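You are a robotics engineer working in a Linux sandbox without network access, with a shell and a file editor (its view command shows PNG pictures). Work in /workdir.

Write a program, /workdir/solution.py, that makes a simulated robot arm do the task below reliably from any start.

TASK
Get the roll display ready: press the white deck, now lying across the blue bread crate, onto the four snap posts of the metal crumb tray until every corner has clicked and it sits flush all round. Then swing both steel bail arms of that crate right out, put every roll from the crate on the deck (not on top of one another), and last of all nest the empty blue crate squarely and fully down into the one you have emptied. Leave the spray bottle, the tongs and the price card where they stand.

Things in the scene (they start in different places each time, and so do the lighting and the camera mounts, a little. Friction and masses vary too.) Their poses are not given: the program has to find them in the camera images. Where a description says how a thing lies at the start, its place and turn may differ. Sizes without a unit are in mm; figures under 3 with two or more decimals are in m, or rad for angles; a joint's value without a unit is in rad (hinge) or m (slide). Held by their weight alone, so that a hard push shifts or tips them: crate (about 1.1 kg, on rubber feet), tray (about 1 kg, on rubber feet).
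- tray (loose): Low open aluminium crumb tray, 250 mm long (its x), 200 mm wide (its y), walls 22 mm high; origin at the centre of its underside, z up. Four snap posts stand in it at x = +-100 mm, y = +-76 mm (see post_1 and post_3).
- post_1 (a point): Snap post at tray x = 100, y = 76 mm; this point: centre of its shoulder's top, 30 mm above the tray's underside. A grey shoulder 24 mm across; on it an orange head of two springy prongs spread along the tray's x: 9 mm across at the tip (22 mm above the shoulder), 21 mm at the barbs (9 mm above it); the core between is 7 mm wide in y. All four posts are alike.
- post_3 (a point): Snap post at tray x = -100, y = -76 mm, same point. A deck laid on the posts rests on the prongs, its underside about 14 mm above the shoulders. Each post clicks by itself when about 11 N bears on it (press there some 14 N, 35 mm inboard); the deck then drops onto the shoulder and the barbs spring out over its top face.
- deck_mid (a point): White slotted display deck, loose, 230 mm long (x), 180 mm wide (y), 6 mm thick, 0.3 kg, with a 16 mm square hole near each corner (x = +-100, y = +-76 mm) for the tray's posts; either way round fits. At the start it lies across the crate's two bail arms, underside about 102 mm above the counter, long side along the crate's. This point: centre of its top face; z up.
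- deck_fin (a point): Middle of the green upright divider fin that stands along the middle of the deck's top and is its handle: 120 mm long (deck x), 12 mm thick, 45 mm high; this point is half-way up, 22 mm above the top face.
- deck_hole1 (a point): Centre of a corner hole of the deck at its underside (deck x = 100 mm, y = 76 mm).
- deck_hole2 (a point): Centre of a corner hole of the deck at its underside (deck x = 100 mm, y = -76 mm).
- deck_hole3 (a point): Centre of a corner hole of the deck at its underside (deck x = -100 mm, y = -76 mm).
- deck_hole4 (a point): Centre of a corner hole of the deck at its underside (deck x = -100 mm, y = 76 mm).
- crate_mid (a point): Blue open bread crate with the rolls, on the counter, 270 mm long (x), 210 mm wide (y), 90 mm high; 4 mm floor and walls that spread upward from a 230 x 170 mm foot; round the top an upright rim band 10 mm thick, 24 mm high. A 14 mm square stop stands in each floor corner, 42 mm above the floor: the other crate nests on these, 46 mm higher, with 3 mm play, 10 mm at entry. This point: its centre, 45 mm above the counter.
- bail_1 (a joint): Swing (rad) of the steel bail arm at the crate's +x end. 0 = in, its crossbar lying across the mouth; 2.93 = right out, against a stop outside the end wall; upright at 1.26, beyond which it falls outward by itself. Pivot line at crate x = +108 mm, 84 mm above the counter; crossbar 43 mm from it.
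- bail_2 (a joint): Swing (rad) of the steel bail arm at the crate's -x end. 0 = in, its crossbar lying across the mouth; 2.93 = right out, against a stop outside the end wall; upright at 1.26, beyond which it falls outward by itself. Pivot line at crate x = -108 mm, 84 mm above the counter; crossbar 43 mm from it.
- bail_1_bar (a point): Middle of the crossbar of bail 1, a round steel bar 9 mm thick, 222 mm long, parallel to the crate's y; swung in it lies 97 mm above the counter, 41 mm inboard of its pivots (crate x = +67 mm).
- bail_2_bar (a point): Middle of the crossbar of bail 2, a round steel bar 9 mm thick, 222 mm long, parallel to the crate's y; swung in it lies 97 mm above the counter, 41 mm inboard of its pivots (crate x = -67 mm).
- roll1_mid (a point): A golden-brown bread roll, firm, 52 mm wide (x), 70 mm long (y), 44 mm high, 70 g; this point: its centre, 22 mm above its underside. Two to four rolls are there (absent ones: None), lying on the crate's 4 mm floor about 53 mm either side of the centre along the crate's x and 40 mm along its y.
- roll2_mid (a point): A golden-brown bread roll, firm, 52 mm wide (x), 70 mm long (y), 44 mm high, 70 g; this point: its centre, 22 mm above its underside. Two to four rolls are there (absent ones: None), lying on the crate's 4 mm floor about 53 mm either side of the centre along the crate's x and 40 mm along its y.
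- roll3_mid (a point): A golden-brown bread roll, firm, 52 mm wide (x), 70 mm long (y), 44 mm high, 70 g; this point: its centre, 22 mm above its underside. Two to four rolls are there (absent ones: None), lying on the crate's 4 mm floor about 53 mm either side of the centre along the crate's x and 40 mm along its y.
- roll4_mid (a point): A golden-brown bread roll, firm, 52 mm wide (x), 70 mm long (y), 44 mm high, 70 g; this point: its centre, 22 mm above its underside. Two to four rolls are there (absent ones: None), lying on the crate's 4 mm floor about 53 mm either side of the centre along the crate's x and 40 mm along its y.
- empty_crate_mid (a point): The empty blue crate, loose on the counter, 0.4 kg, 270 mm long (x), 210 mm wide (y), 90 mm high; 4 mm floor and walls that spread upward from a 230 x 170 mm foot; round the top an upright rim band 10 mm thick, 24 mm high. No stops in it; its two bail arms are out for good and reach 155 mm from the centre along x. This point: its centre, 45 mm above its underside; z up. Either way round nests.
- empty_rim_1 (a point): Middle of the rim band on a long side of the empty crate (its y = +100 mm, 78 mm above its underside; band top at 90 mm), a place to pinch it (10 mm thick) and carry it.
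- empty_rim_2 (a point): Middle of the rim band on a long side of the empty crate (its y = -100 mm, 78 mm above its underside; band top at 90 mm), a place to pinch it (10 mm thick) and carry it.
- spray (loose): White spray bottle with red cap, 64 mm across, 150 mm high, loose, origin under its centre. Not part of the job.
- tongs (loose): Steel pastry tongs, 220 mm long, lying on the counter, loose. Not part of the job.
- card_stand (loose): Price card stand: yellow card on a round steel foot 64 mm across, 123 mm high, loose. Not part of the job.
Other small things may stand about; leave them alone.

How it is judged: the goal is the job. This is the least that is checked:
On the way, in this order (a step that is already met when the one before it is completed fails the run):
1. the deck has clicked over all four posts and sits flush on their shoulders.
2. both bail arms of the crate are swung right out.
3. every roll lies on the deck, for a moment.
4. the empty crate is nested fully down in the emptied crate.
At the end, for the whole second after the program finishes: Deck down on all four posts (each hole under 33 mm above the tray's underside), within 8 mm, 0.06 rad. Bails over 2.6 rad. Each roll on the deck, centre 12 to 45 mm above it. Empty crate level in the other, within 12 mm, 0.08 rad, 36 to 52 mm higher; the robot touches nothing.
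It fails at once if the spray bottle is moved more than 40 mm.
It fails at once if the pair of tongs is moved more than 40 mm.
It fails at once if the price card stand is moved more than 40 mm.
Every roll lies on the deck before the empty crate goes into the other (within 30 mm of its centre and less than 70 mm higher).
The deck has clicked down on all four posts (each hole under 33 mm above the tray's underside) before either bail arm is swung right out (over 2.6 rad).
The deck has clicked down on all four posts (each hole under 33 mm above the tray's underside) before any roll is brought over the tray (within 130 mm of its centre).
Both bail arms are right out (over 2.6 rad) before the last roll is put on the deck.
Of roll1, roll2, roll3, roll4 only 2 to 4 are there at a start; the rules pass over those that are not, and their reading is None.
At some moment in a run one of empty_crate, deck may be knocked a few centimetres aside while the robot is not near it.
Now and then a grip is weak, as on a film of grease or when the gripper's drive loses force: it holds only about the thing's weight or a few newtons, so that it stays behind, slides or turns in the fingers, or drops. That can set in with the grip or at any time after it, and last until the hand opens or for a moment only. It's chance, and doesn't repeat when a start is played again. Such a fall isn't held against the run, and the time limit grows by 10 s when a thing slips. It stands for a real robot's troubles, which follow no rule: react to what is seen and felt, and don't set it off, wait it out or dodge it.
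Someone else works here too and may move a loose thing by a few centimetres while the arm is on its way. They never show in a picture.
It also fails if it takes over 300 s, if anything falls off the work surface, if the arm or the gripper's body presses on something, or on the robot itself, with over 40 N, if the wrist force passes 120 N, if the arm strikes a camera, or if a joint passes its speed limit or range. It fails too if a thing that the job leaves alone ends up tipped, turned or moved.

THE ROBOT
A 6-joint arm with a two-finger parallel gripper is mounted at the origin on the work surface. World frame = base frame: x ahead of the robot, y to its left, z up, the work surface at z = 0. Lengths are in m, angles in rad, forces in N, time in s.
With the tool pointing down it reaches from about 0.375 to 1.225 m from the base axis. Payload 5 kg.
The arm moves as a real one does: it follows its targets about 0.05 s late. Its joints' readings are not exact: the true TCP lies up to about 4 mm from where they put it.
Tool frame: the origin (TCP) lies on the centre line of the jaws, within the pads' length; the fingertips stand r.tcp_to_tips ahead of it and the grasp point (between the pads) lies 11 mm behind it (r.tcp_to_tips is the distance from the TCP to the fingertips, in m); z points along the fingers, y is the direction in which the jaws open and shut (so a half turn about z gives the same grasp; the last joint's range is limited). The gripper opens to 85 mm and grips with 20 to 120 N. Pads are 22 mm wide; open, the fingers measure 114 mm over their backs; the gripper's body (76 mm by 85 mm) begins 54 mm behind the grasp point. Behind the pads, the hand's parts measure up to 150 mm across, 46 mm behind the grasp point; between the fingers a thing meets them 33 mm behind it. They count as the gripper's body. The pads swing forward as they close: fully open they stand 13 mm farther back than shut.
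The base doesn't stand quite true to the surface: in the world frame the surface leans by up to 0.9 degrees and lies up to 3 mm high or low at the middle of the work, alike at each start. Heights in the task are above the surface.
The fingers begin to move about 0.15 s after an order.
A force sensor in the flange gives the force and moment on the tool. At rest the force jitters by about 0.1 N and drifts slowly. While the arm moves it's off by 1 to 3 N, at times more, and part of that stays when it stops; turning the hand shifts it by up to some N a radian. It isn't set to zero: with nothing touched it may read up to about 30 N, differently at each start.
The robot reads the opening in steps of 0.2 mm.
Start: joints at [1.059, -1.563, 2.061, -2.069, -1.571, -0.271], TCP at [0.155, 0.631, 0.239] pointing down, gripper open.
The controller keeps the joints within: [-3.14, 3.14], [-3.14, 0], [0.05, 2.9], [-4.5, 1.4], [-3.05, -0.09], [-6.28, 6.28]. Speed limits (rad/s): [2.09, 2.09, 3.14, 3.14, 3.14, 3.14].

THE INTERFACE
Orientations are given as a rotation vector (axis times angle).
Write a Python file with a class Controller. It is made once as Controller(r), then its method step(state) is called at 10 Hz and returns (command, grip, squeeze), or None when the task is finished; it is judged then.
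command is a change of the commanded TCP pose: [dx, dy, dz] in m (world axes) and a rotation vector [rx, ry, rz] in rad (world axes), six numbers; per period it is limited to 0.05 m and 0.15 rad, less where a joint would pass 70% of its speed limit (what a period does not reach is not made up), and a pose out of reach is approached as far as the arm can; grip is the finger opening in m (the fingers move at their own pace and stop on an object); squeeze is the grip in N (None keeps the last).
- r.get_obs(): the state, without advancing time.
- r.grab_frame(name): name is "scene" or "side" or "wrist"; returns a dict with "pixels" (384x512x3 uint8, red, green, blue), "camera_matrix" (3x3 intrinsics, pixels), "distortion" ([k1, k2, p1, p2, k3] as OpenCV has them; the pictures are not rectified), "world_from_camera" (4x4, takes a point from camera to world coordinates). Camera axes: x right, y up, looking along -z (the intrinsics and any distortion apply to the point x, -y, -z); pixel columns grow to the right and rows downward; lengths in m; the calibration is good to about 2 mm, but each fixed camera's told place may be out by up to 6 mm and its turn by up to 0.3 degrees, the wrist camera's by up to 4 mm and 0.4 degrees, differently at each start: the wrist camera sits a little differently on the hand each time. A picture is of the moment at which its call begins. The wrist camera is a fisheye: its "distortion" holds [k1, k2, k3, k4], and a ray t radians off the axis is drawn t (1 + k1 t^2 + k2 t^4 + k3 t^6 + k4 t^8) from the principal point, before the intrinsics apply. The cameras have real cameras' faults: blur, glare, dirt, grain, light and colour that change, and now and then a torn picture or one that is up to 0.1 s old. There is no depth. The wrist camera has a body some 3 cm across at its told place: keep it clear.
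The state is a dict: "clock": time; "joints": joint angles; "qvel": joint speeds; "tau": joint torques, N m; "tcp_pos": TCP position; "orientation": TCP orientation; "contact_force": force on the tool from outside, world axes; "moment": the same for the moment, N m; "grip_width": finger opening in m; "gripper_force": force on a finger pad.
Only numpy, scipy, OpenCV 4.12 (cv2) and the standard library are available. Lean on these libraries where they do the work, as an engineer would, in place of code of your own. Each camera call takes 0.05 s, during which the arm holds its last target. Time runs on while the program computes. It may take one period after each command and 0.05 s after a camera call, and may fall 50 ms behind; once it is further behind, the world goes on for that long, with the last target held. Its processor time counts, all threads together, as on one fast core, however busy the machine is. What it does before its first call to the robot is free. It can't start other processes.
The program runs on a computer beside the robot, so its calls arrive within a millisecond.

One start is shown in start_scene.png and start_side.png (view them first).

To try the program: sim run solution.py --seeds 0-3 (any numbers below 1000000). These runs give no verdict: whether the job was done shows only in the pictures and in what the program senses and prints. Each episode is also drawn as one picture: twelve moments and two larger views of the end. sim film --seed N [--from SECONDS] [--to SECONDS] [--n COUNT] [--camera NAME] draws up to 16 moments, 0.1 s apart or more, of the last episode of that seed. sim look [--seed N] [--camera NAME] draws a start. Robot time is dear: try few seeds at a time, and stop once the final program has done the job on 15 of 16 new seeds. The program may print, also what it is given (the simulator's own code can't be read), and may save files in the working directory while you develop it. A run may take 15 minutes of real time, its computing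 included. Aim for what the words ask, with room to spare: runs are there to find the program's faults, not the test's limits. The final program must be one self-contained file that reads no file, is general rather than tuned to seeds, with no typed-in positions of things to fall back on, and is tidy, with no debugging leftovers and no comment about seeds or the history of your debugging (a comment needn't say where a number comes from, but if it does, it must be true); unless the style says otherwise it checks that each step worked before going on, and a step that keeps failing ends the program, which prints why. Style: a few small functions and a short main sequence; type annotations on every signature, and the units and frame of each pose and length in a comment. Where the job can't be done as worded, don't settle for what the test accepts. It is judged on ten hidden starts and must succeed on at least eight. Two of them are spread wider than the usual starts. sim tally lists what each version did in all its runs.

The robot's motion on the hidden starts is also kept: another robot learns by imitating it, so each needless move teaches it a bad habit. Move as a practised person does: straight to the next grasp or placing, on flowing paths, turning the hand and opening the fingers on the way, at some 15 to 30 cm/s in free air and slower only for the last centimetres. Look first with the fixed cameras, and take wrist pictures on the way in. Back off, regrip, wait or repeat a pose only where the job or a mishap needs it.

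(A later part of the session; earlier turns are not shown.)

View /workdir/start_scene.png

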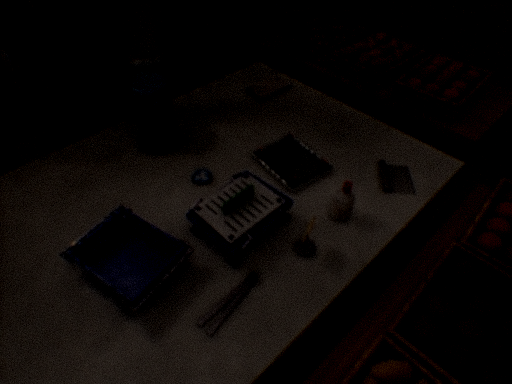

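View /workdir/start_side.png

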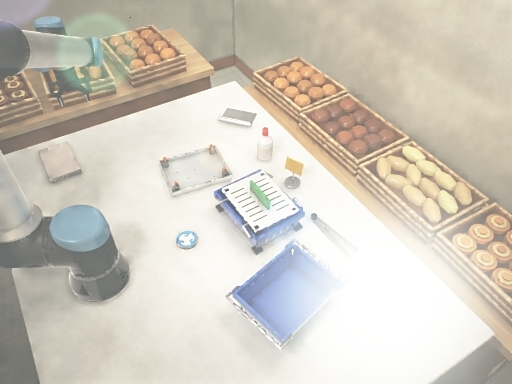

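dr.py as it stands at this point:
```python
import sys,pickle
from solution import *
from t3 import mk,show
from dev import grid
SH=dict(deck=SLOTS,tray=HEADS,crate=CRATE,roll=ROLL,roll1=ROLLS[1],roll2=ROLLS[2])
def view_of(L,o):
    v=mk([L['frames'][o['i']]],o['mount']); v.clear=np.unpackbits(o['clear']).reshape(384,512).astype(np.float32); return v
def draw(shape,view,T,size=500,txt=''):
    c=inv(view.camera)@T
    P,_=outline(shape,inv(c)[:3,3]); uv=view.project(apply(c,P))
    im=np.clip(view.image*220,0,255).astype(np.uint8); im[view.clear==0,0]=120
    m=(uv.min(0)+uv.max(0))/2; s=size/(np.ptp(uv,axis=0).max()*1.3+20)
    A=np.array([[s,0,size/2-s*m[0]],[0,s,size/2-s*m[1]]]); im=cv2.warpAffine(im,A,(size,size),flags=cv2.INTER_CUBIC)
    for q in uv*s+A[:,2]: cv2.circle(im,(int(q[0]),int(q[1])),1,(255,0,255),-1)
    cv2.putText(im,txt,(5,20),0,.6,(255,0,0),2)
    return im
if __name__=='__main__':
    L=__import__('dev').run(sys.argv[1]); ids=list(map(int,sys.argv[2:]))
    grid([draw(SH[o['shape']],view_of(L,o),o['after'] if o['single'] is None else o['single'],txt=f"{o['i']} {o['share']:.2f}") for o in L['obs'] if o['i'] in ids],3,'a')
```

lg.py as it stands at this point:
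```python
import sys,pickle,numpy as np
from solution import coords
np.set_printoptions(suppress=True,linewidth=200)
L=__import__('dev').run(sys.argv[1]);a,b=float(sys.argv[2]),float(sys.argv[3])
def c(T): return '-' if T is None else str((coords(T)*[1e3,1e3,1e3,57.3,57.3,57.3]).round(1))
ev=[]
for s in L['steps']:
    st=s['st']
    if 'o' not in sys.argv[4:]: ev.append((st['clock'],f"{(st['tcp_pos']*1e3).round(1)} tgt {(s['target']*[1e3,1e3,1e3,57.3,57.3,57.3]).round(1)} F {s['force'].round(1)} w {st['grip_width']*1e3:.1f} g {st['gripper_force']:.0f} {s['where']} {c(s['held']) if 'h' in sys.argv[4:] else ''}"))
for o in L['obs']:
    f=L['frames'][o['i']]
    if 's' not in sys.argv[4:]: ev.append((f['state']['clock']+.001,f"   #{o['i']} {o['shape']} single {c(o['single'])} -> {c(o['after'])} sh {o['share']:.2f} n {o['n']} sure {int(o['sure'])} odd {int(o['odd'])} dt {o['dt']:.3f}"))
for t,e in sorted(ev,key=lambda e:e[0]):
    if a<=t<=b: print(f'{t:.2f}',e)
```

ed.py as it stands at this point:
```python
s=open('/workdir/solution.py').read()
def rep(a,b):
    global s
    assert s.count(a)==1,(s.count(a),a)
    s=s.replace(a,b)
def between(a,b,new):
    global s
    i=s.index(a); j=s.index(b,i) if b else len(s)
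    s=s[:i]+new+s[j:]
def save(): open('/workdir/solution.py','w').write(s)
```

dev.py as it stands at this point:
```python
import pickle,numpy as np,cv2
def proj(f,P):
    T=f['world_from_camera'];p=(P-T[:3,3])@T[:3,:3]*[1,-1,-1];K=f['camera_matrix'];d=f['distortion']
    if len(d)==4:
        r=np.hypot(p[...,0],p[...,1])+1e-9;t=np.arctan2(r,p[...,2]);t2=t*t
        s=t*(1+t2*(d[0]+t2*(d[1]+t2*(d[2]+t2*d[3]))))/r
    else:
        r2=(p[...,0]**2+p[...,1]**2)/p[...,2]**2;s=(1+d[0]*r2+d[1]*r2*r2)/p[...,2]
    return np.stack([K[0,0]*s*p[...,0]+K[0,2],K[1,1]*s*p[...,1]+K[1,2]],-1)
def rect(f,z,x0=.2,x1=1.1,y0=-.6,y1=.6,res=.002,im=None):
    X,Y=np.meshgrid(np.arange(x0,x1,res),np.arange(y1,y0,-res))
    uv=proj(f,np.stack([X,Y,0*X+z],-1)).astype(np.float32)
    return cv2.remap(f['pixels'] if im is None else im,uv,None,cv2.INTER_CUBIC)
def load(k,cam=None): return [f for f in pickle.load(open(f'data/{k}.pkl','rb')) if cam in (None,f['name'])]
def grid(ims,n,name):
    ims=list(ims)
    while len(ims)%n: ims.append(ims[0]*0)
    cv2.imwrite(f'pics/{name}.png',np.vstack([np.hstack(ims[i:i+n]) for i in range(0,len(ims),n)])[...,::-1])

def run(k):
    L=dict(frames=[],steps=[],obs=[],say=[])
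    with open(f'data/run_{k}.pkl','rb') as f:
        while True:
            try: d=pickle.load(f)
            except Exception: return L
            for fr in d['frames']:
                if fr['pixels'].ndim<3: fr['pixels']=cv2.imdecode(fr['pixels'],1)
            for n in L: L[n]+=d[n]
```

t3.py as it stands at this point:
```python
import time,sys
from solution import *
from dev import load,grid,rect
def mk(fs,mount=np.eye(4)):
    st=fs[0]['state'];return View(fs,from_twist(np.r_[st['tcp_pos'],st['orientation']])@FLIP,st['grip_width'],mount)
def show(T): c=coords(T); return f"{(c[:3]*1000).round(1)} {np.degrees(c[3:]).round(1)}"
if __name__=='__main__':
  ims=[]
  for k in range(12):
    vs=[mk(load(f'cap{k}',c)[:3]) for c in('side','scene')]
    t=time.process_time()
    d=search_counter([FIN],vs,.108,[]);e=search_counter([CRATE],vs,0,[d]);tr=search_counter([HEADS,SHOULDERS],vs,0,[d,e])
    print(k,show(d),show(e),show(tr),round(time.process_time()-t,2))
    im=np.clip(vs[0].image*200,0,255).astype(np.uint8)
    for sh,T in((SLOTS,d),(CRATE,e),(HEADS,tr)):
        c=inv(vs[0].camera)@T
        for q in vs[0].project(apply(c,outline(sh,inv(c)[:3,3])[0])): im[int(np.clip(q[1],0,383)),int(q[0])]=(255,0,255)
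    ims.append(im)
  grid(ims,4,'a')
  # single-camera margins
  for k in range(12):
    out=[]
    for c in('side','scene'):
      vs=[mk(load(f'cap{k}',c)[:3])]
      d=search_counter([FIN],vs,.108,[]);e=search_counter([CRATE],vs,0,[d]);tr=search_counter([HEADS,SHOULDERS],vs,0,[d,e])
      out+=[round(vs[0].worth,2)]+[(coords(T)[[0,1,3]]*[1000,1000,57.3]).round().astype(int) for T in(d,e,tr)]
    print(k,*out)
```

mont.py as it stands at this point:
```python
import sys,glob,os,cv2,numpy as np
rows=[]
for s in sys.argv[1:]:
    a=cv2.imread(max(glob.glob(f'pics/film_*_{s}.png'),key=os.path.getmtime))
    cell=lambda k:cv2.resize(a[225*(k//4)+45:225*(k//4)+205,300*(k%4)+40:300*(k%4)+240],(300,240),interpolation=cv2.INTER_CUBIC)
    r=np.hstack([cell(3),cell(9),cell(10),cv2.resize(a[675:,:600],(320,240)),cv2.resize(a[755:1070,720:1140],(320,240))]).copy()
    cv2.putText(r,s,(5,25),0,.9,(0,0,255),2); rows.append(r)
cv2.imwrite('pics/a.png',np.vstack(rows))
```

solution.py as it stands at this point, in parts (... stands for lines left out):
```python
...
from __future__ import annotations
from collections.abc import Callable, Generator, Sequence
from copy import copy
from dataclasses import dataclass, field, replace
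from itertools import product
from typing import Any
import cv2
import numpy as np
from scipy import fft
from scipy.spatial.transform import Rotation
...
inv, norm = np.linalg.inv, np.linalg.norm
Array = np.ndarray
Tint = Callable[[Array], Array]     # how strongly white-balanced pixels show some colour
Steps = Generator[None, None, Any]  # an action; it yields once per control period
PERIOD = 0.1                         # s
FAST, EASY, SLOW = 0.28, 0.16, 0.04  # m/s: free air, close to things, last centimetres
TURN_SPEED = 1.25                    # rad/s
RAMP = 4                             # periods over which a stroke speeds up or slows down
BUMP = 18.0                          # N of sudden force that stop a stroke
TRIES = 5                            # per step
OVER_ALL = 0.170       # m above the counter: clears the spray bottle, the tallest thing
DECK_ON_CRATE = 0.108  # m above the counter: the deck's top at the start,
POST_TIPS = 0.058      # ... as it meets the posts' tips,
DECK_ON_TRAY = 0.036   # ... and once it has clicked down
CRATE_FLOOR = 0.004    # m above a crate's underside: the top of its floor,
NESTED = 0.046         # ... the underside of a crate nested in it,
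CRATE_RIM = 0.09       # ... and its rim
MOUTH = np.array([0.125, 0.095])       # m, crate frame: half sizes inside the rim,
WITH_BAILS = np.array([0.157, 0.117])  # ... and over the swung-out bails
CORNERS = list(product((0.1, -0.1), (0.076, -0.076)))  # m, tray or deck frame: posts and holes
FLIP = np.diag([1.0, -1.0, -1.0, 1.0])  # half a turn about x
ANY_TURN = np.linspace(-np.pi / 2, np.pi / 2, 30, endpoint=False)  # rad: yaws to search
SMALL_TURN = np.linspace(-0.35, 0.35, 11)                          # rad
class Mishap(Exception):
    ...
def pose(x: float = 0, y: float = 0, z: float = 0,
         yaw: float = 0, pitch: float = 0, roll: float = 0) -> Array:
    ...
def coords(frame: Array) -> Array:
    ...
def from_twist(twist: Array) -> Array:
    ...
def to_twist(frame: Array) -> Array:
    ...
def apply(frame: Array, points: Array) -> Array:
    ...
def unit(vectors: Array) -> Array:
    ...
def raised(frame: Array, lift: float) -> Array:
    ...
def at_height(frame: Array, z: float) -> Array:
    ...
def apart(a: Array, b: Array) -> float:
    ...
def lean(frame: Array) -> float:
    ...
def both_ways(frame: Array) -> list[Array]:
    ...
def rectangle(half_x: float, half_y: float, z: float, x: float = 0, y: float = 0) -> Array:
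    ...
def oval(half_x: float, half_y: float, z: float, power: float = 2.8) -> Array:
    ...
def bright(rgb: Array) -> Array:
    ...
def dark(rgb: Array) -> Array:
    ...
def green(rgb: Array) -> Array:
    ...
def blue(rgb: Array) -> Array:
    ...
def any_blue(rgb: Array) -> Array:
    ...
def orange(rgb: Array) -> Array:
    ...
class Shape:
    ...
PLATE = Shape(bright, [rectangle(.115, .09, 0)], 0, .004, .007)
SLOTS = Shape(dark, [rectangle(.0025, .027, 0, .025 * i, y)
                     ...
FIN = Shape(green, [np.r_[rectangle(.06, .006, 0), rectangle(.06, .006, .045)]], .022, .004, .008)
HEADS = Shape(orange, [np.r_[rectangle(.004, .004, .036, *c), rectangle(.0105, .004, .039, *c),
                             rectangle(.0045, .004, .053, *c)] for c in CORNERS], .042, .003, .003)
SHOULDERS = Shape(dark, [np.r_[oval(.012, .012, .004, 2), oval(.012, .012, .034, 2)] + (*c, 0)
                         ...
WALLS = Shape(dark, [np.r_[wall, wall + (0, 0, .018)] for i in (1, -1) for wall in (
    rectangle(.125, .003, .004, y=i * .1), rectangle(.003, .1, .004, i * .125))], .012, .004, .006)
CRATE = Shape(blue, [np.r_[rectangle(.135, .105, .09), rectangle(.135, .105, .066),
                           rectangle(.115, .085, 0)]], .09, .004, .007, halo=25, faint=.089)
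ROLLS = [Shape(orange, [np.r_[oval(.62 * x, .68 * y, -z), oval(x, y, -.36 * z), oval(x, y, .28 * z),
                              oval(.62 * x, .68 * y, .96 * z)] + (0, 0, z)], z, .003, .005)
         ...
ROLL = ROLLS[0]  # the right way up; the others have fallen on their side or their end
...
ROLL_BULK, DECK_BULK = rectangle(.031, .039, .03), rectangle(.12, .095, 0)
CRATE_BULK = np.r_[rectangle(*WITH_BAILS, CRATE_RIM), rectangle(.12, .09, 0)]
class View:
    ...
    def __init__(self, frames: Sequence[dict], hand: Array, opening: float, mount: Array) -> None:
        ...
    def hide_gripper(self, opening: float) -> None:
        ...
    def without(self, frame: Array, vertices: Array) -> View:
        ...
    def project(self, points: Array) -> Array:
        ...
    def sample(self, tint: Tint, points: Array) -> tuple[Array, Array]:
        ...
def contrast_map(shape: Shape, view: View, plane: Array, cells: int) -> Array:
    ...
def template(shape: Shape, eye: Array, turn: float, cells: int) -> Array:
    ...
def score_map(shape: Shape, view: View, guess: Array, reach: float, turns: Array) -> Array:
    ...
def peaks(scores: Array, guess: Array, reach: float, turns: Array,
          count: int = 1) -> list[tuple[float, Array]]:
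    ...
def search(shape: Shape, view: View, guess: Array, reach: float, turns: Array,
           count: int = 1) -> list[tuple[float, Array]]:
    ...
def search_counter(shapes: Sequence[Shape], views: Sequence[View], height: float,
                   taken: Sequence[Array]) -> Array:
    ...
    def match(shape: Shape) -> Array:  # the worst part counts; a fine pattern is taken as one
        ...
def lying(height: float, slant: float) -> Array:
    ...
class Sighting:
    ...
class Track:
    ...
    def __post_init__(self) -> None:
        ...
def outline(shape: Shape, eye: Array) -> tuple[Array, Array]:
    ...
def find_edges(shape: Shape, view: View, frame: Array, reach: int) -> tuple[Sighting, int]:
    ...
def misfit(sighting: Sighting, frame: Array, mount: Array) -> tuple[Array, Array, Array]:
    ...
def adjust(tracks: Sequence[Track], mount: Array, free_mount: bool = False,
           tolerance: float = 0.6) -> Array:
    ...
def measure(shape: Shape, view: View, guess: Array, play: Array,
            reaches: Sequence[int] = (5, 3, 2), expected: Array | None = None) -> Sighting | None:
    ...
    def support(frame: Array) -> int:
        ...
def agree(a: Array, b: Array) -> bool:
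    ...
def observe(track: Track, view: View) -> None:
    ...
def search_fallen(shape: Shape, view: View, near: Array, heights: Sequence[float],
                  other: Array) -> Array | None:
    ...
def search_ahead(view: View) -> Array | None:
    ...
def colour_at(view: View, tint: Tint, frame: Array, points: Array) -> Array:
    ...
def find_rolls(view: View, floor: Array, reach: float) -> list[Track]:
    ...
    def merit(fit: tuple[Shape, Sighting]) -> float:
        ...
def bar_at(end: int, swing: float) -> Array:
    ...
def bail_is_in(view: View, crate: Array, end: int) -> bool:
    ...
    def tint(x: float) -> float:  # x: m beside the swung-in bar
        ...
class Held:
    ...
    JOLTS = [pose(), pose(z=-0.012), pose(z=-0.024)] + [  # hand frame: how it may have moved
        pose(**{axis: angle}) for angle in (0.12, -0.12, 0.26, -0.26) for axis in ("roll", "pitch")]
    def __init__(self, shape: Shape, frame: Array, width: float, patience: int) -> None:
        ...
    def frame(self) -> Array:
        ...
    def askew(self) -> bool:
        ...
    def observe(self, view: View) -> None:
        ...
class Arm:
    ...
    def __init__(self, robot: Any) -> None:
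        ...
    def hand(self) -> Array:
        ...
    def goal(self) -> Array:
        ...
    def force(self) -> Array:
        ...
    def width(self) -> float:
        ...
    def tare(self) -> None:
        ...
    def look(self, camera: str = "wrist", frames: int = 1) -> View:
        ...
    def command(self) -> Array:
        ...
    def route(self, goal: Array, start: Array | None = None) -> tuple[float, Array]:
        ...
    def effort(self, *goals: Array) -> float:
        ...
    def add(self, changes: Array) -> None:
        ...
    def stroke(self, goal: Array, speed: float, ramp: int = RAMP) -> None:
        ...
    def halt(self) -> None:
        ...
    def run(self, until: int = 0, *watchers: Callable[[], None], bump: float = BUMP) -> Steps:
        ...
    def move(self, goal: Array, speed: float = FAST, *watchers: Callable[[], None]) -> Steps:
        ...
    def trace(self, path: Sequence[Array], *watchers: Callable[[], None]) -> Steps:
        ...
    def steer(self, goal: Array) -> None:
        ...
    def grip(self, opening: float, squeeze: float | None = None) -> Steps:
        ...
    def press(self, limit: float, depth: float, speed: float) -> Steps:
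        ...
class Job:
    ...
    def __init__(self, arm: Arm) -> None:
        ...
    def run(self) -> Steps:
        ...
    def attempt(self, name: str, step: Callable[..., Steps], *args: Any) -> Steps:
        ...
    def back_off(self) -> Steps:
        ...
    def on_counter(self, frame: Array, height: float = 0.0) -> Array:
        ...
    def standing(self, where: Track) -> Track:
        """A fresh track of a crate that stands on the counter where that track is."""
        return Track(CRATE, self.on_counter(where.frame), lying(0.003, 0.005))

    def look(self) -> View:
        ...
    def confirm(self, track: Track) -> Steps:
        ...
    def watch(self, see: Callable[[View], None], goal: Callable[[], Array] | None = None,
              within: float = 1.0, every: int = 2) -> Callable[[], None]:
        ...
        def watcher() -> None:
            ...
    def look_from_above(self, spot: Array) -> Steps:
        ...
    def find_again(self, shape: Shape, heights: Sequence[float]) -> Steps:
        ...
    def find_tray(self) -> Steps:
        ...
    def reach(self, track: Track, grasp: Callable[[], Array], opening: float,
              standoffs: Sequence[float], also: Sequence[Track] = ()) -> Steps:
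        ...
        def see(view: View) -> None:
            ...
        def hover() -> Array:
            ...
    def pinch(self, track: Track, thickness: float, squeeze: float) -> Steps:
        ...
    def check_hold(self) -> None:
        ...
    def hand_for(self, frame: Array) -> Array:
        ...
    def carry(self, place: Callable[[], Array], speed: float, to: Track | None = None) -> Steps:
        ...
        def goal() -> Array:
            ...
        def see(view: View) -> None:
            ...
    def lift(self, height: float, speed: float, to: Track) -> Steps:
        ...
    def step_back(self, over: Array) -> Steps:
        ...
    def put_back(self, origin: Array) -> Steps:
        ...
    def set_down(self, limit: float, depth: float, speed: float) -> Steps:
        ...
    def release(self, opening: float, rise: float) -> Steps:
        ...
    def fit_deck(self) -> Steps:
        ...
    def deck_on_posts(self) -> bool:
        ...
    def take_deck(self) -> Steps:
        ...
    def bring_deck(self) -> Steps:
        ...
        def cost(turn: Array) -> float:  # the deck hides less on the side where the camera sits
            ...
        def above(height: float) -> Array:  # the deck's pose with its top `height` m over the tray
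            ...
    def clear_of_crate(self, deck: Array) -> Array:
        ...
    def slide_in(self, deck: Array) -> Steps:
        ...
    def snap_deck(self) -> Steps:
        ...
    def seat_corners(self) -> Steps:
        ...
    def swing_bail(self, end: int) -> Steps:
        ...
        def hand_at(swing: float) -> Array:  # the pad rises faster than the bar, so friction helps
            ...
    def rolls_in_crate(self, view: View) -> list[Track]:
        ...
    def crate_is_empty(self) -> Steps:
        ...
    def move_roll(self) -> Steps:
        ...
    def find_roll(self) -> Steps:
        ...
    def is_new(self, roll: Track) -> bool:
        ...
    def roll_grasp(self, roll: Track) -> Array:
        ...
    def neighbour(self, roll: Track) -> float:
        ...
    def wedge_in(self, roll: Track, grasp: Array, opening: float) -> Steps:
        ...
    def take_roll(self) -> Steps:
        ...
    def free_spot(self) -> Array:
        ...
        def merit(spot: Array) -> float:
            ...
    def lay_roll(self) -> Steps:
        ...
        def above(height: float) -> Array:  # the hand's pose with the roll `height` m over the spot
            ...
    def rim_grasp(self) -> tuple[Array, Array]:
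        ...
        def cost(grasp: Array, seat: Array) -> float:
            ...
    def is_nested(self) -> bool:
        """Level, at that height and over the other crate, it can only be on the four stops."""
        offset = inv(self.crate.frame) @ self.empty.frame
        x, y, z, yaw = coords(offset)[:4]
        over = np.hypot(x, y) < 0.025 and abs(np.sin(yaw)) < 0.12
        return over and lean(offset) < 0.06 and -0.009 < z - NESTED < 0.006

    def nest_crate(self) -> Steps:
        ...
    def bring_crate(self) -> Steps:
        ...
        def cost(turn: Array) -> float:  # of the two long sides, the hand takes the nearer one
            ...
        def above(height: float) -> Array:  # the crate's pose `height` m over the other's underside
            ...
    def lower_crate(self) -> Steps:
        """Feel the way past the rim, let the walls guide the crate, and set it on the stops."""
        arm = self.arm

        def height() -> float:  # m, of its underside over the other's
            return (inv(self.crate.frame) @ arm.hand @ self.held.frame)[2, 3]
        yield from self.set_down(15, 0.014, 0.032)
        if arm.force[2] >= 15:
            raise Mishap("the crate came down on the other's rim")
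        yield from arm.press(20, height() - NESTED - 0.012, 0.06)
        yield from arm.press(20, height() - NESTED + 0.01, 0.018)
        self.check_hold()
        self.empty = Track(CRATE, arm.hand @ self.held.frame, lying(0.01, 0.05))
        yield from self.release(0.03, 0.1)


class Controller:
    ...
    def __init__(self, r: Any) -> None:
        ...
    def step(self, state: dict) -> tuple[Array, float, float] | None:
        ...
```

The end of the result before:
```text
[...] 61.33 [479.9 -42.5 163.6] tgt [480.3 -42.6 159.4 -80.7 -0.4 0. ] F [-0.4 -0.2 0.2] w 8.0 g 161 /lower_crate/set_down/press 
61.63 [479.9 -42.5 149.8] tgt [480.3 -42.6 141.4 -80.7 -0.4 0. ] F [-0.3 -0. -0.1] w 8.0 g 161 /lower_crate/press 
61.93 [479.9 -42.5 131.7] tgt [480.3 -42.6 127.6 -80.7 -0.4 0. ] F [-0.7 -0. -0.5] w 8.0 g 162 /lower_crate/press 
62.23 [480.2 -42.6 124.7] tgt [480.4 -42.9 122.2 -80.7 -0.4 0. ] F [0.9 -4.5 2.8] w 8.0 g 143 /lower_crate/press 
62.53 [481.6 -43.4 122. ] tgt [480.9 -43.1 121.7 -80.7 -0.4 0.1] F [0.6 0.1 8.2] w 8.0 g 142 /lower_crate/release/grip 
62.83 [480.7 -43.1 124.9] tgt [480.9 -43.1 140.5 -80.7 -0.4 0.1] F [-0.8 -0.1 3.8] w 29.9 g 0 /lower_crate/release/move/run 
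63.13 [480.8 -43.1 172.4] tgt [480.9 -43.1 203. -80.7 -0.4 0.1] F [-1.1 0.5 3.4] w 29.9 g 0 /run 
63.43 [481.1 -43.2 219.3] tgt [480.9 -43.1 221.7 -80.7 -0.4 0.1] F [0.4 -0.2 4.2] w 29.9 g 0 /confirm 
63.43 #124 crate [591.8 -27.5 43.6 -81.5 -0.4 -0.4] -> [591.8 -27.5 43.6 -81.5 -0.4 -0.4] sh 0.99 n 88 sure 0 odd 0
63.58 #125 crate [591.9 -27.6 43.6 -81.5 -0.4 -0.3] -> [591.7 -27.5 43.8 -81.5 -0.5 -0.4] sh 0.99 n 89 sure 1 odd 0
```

```bash
cd /workdir && python3 dr.py fe8d 120 54 146; cp pics/a.png pics/a1.png; python3 dr.py 5b1b 124 $(python3 lg.py 5b1b 52 53.6 o | grep crate | tail -1 | grep -o '#[0-9]*' | tr -d '#') $(python3 lg.py 5b1b 55 57 o | grep crate | tail -1 | grep -o '#[0-9]*' | tr -d '#'); python3 -c "
import cv2,numpy as np
cv2.imwrite('pics/a.png',np.vstack([cv2.imread('pics/a1.png'),cv2.imread('pics/a.png')]))"
```

View /workdir/pics/a.png

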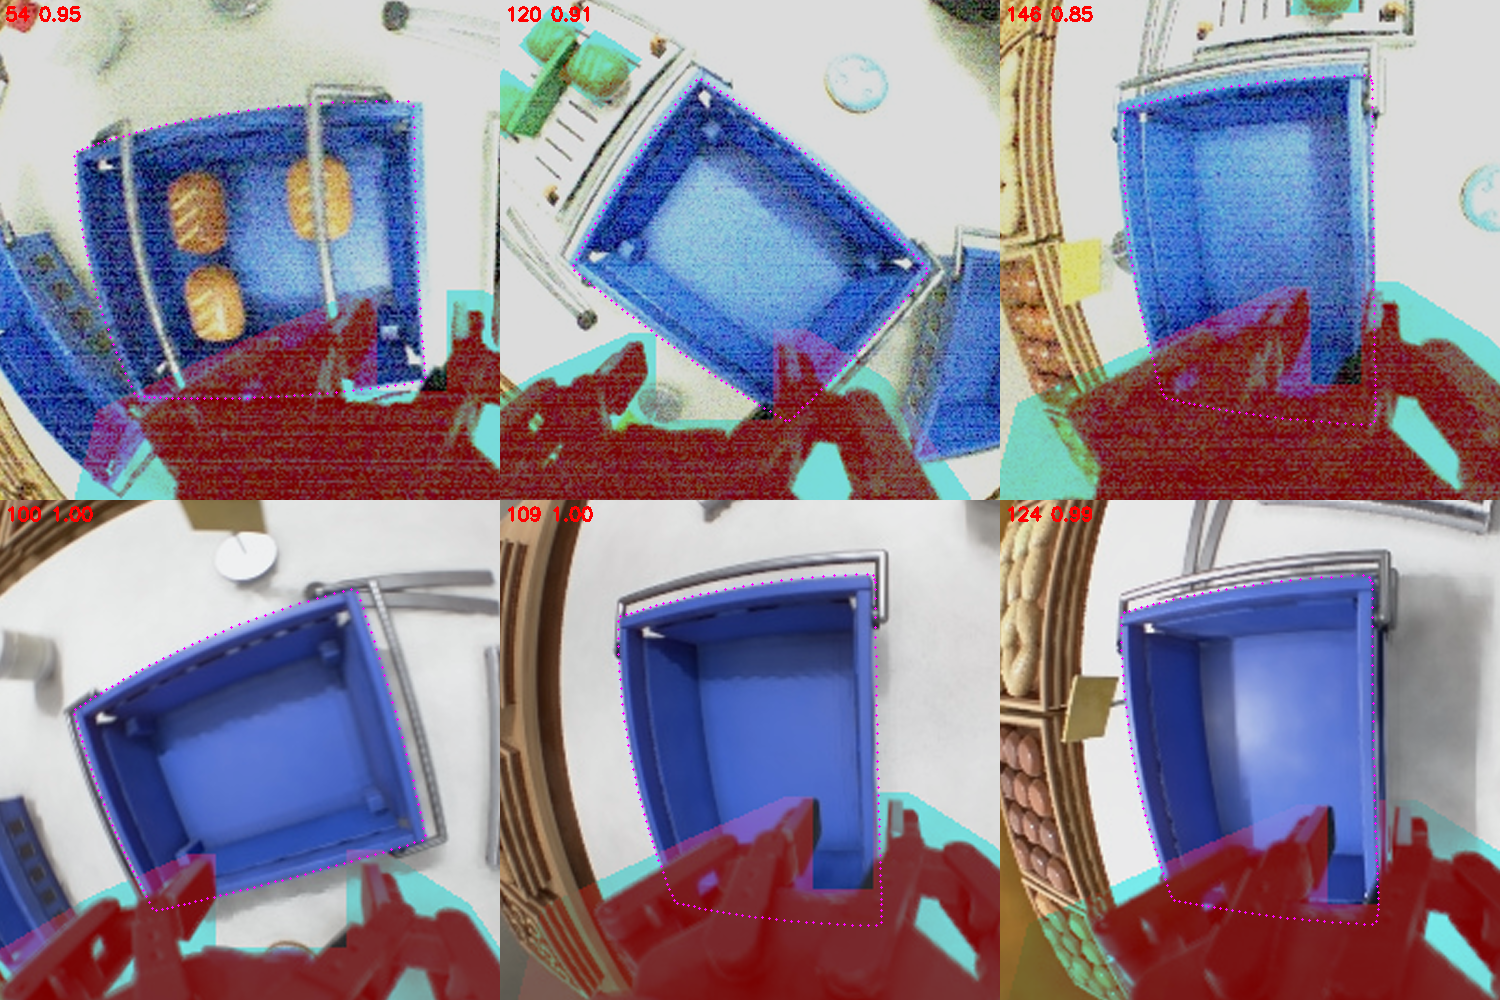

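```bash
cd /workdir && cat > e13.py <<'E'
from ed import *
rep("self.on_counter(where.frame), lying(0.003, 0.005))","self.on_counter(where.frame), lying(0.001, 0.005))")
rep("lean(offset) < 0.06 and -0.009 < z - NESTED < 0.006","lean(offset) < 0.07 and -0.009 < z - NESTED < 0.008")
rep("arm.press(20, height() - NESTED - 0.012, 0.06)","arm.press(20, height() - NESTED - 0.014, SLOW)")
save()
E
python3 e13.py; cat > t42.py <<'E'
import dev
from solution import *
from t3 import mk,show
np.set_printoptions(suppress=True)
for h,ids in(('fe8d',(118,119,120)),('fe8d',(52,53,54,55)),('5b1b',(98,99,100))):
    L=dev.run(h); O=[o for o in L['obs'] if o['i'] in ids and o['shape']=='crate']; tray=[o['after'] for o in L['obs'] if o['shape']=='tray'][-1]
    x,y,_,yaw=coords(inv(tray)@O[0]['before'])[:4]; g=tray@pose(x,y,0,yaw)
    for sz in (.003,.001):
        t=Track(CRATE,g,lying(sz,.005))
        for o in O: observe(t,mk([L['frames'][o['i']]],o['mount']))
        print(h,sz,'plane',round(g[2,3]*1e3,1),show(t.frame),t.sure)
E
python3 t42.py; sim film --seed 505 --from 61.8 --to 64.8 --n 2 --camera side; cp $(ls -t pics/part_*505.png | head -1) pics/p1.png; sim film --seed 505 --from 61.8 --to 64.8 --n 2 --camera scene; cp $(ls -t pics/part_*505.png | head -1) pics/p2.png; python3 -c "
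import cv2,numpy as np
a=cv2.imread('pics/p1.png');b=cv2.imread('pics/p2.png');print(a.shape)
z=lambda i,x,y:cv2.resize(i[y:y+170,x:x+200],None,fx=3,fy=3,interpolation=cv2.INTER_CUBIC)
cv2.imwrite('pics/a.png',np.vstack([np.hstack([z(a,220,150),z(a,820,150)]),np.hstack([z(b,190,150),z(b,790,150)])]))"
```

View /workdir/pics/a.png

```text
fe8d 0.003 plane 4.3 [542.6   8.7  -3.3] [87.4 -0.1 -0.2] True
fe8d 0.001 plane 4.3 [538.2  11.2   3. ] [87.9 -0.1 -0.4] True
fe8d 0.003 plane 4.3 [536.7  19.2  -3.4] [87.3  0.1 -0.2] True
fe8d 0.001 plane 4.3 [534.5  11.3   3.3] [87.4  0.1 -0.2] True
5b1b 0.003 plane 3.5 [581.  -28.3   0.9] [-81.1  -0.1   0. ] True
5b1b 0.001 plane 3.5 [581.  -28.6   1.9] [-81.1  -0.1   0. ] True
picture: /workdir/pics/part_7_505.png
picture: /workdir/pics/part_8_505.png
(450, 1200, 3)
```

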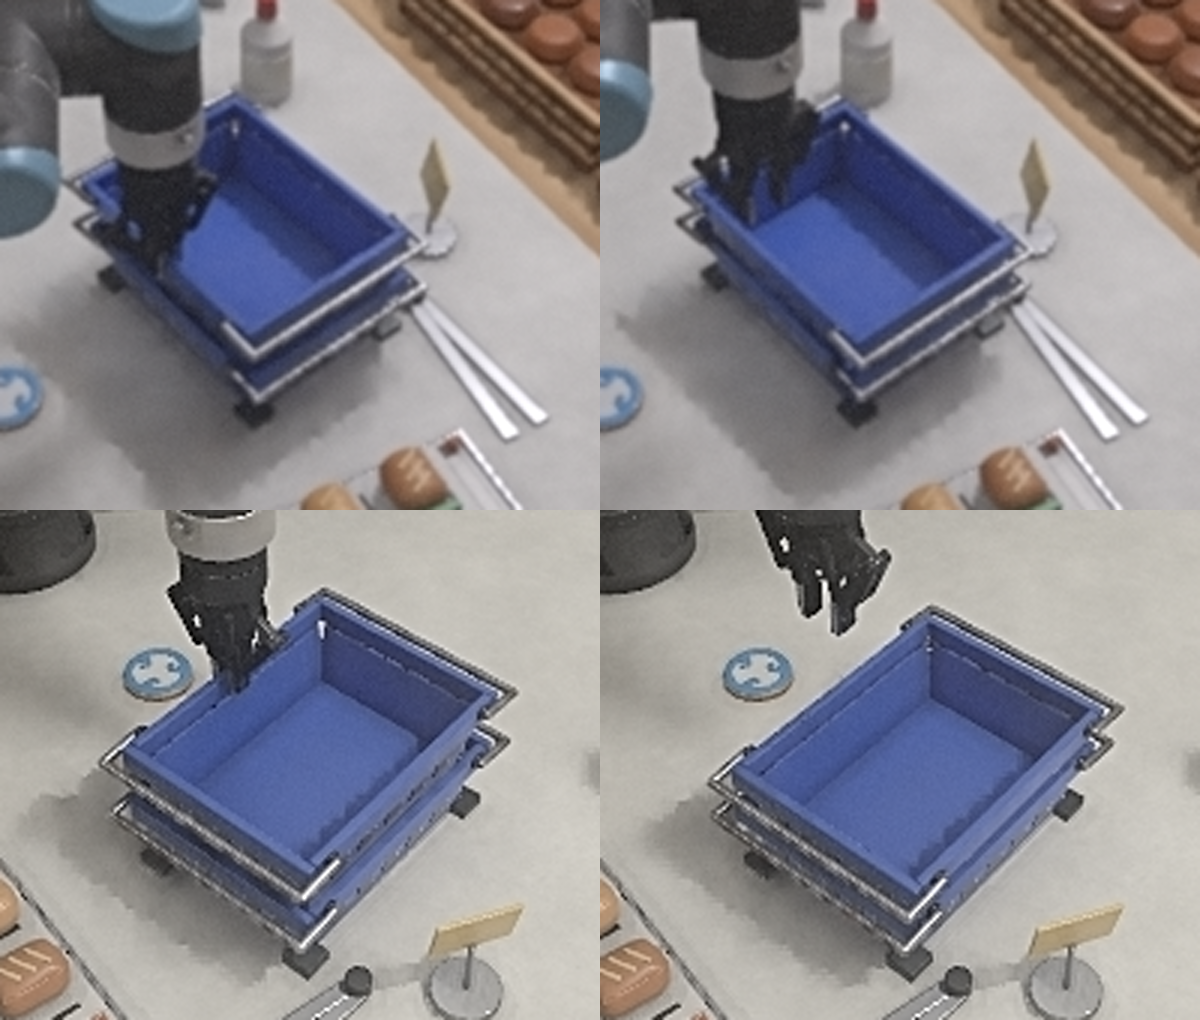

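```bash
cd /workdir && awk 'length>100' solution.py; md5sum solution.py && sim run solution.py --seeds 506,600-607 | grep -v drawn; python3 mont.py 600 601 602 603 604 605 606 607 506
```

View /workdir/pics/a.png

```text
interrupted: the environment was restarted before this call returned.
```

```text
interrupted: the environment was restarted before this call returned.
```

Call bash:
```json
{"restart": true}
```

```bash
cd /workdir; md5sum solution.py; grep -c "lying(0.001, 0.005)\|NESTED - 0.014, SLOW\|lean(offset) < 0.07" solution.py; awk 'length>100' solution.py; timeout 20 python3 -c "import solution"; ls -lt pics | head -5; timeout 20 sim tally | tail -6
```

```text
ef411b00e8fc4c4a51833bae06349648  solution.py
3
total 345652
-rw-r--r-- 1 agent agent 1411908 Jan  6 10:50 a.png
-rw-r--r-- 1 agent agent  795487 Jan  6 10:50 p2.png
-rw-r--r-- 1 agent agent  795487 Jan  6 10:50 part_8_505.png
-rw-r--r-- 1 agent agent  743820 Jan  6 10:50 p1.png
version 23, logged.py: 8 runs, on seeds 323,328-334; peak wrist force 62 N, highest fall 72 mm, largest shift of a thing to be left alone 0 mm
version 24, solution.py: 8 runs, on seeds 400-407; peak wrist force 61 N, highest fall 2 mm, largest shift of a thing to be left alone 0 mm
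version 25, startonly.py: 1 runs, on seeds 405; peak wrist force 0 N, highest fall 0 mm, largest shift of a thing to be left alone 0 mm
version 26, solution.py: 9 runs, on seeds 405,500-507; peak wrist force 104 N, highest fall 2 mm, largest shift of a thing to be left alone 0 mm
version 27, logged.py: 2 runs, on seeds 505-506; peak wrist force 84 N, highest fall 2 mm, largest shift of a thing to be left alone 0 mm
version 28, solution.py as it stands: 9 runs, on seeds 506,600-607; peak wrist force 61 N, highest fall 2 mm, largest shift of a thing to be left alone 0 mm
```

```bash
cd /workdir && (timeout 540 sim run solution.py --seeds 608-615 > val2.txt 2>&1 &) ; grep -l "seed 600" /tmp/bash_jobs.*/*/stdout 2>/dev/null | head -2 | xargs -r cat | head -50; ls pics | grep "_60[0-7]\|_506"
```

```text
film_169_506.png
film_171_506.png
```

```bash
cd /workdir && for s in 600 601 602 603 604 605 606 607 506; do timeout 40 sim film --seed $s --n 12 2>&1 | tail -1; done; cat val2.txt
```

```text
picture: /workdir/pics/part_9_600.png
picture: /workdir/pics/part_10_601.png
picture: /workdir/pics/part_11_602.png
picture: /workdir/pics/part_12_603.png
picture: /workdir/pics/part_13_604.png
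picture: /workdir/pics/part_14_605.png
picture: /workdir/pics/part_15_606.png
picture: /workdir/pics/part_16_607.png
picture: /workdir/pics/part_17_506.png
```

```bash
cd /workdir && cat > mont2.py <<'E'
import glob,cv2,numpy as np
rows=[]
for s in '600 601 602 603 604 605 606 607 506'.split():
    a=cv2.imread(glob.glob(f'pics/part_*_{s}.png')[-1]); h,w=a.shape[:2]; n=4 if abs(w/4/(h/3)-4/3)<.1 else 3; cw=w//n; ch=cw*3//4
    cell=lambda k:cv2.resize(a[ch*(k//n):ch*(k//n)+ch*9//10,cw*(k%n):cw*(k%n)+cw*8//10],(360,300),interpolation=cv2.INTER_CUBIC)
    r=np.hstack([cell(k) for k in (3,9,10,11)]).copy(); cv2.putText(r,s,(5,60),0,.9,(0,0,255),2); rows.append(r)
cv2.imwrite('pics/a.png',np.vstack(rows[:5])); cv2.imwrite('pics/b.png',np.vstack(rows[5:]))
E
python3 mont2.py; cat val2.txt
```

View /workdir/pics/a.png

View /workdir/pics/b.png

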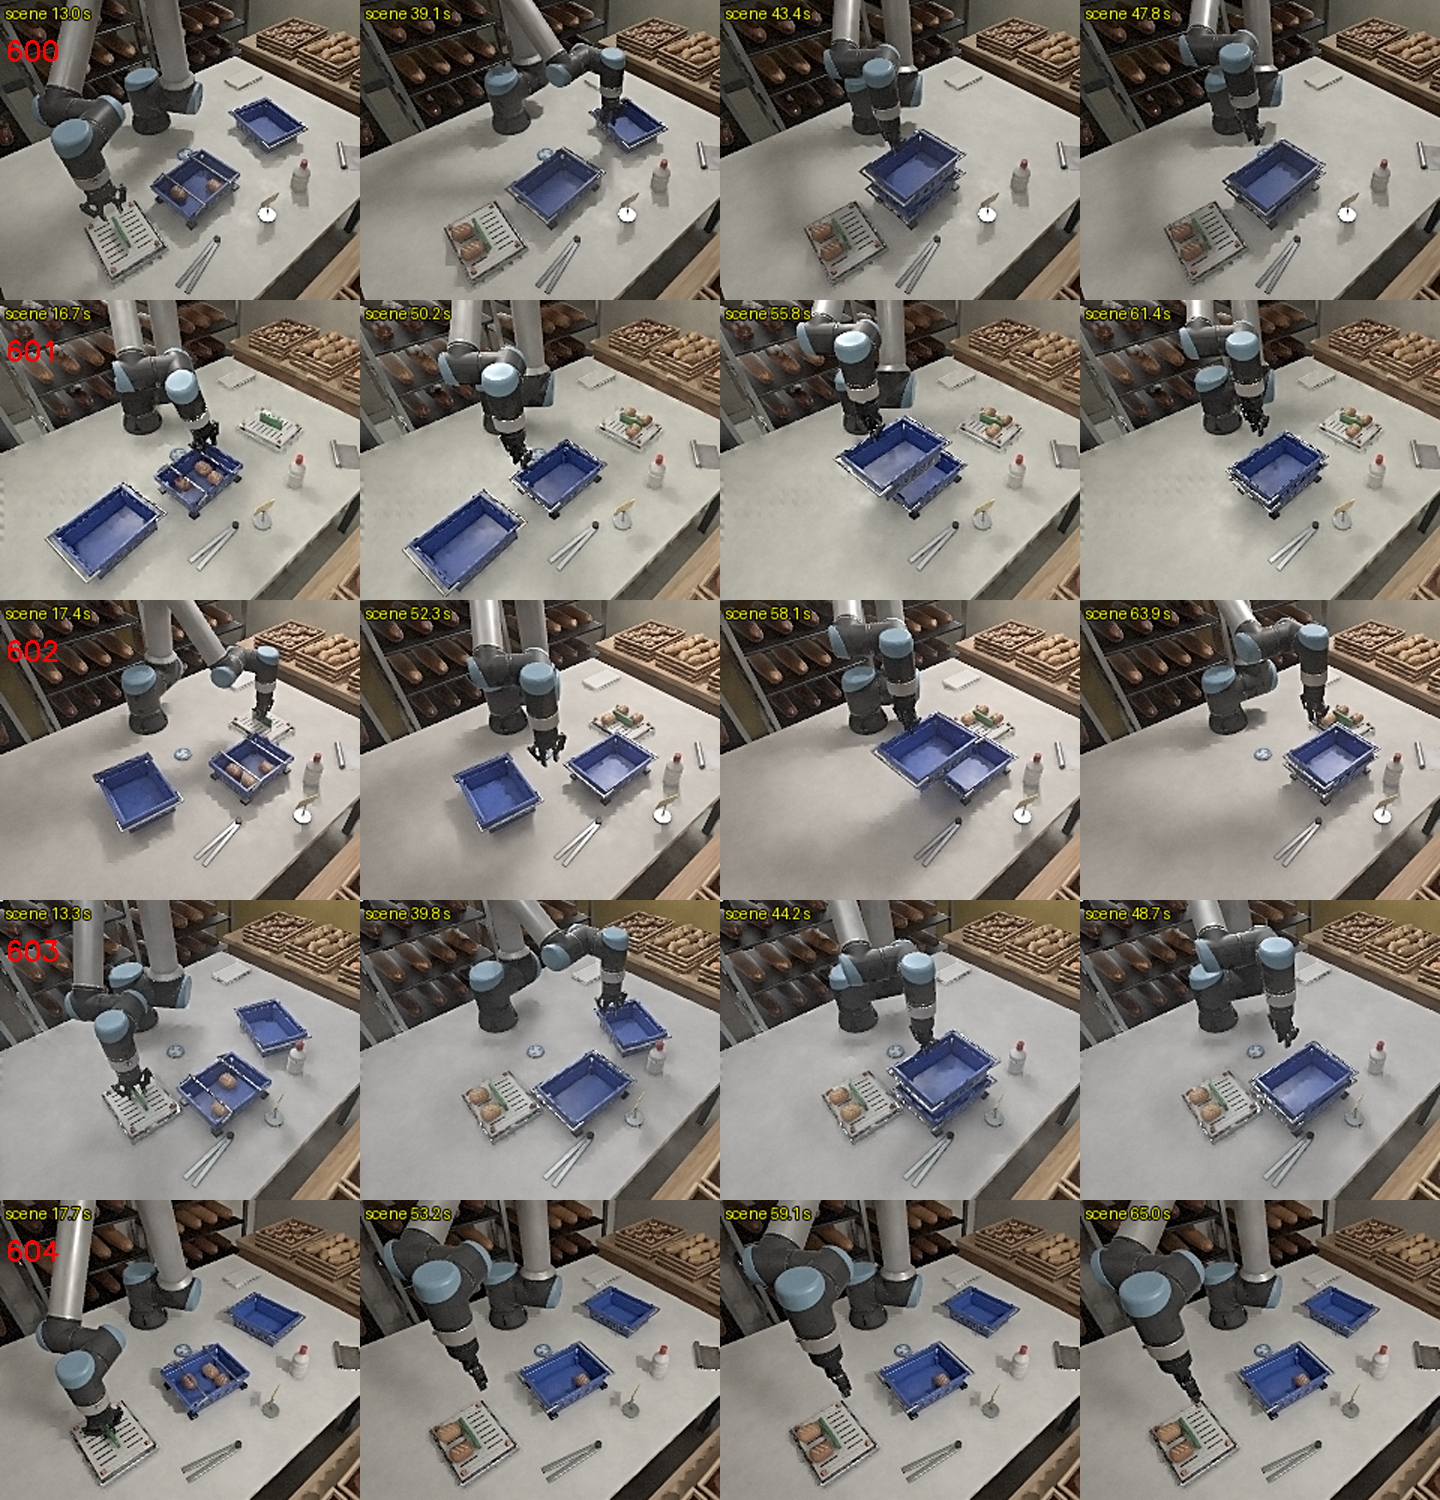

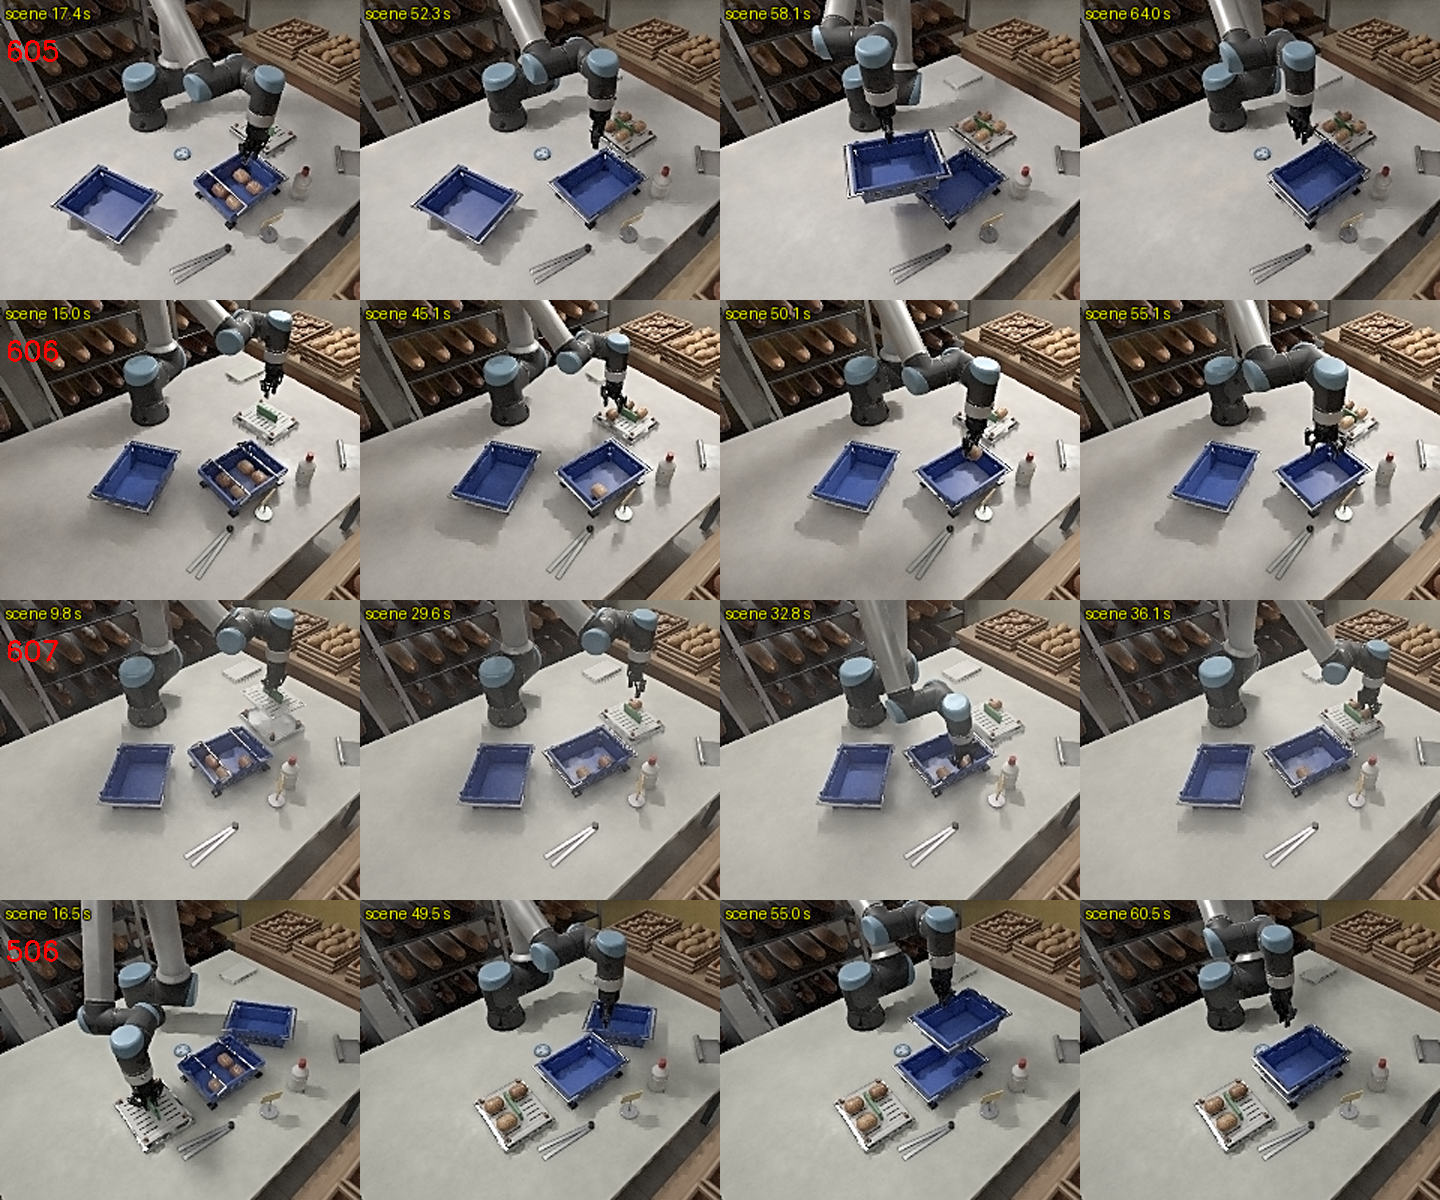

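```bash
cd /workdir && cp pics/part_13_604.png pics/old604.png; for i in $(seq 30); do pgrep -f "sim run" >/dev/null || break; sleep 3; done; grep -v drawn val2.txt; pgrep -f "sim run" >/dev/null || { python3 mont.py 608 609 610 611 612 613 614 615; (timeout 300 sim run solution.py --seeds 604,606,607 > val3.txt 2>&1 &); }
```

View /workdir/pics/old604.png

```text
seed 608: ran (49.26 s, 1.26 s of it while the program computed)
  peaks (forces smoothed over 0.04 s; joint_speed as a share of its limit): {'wrist_N': 51.83, 'joint_speed': 0.55}; upsets: ['tray was moved 16 mm at 3.2 s']
seed 609: ran (65.73 s, 1.38 s of it while the program computed)
  peaks (forces smoothed over 0.04 s; joint_speed as a share of its limit): {'wrist_N': 52.39, 'joint_speed': 0.51}; upsets: ['tray was moved 28 mm at 9.0 s', 'empty_crate knocked at 30.8 s']
```

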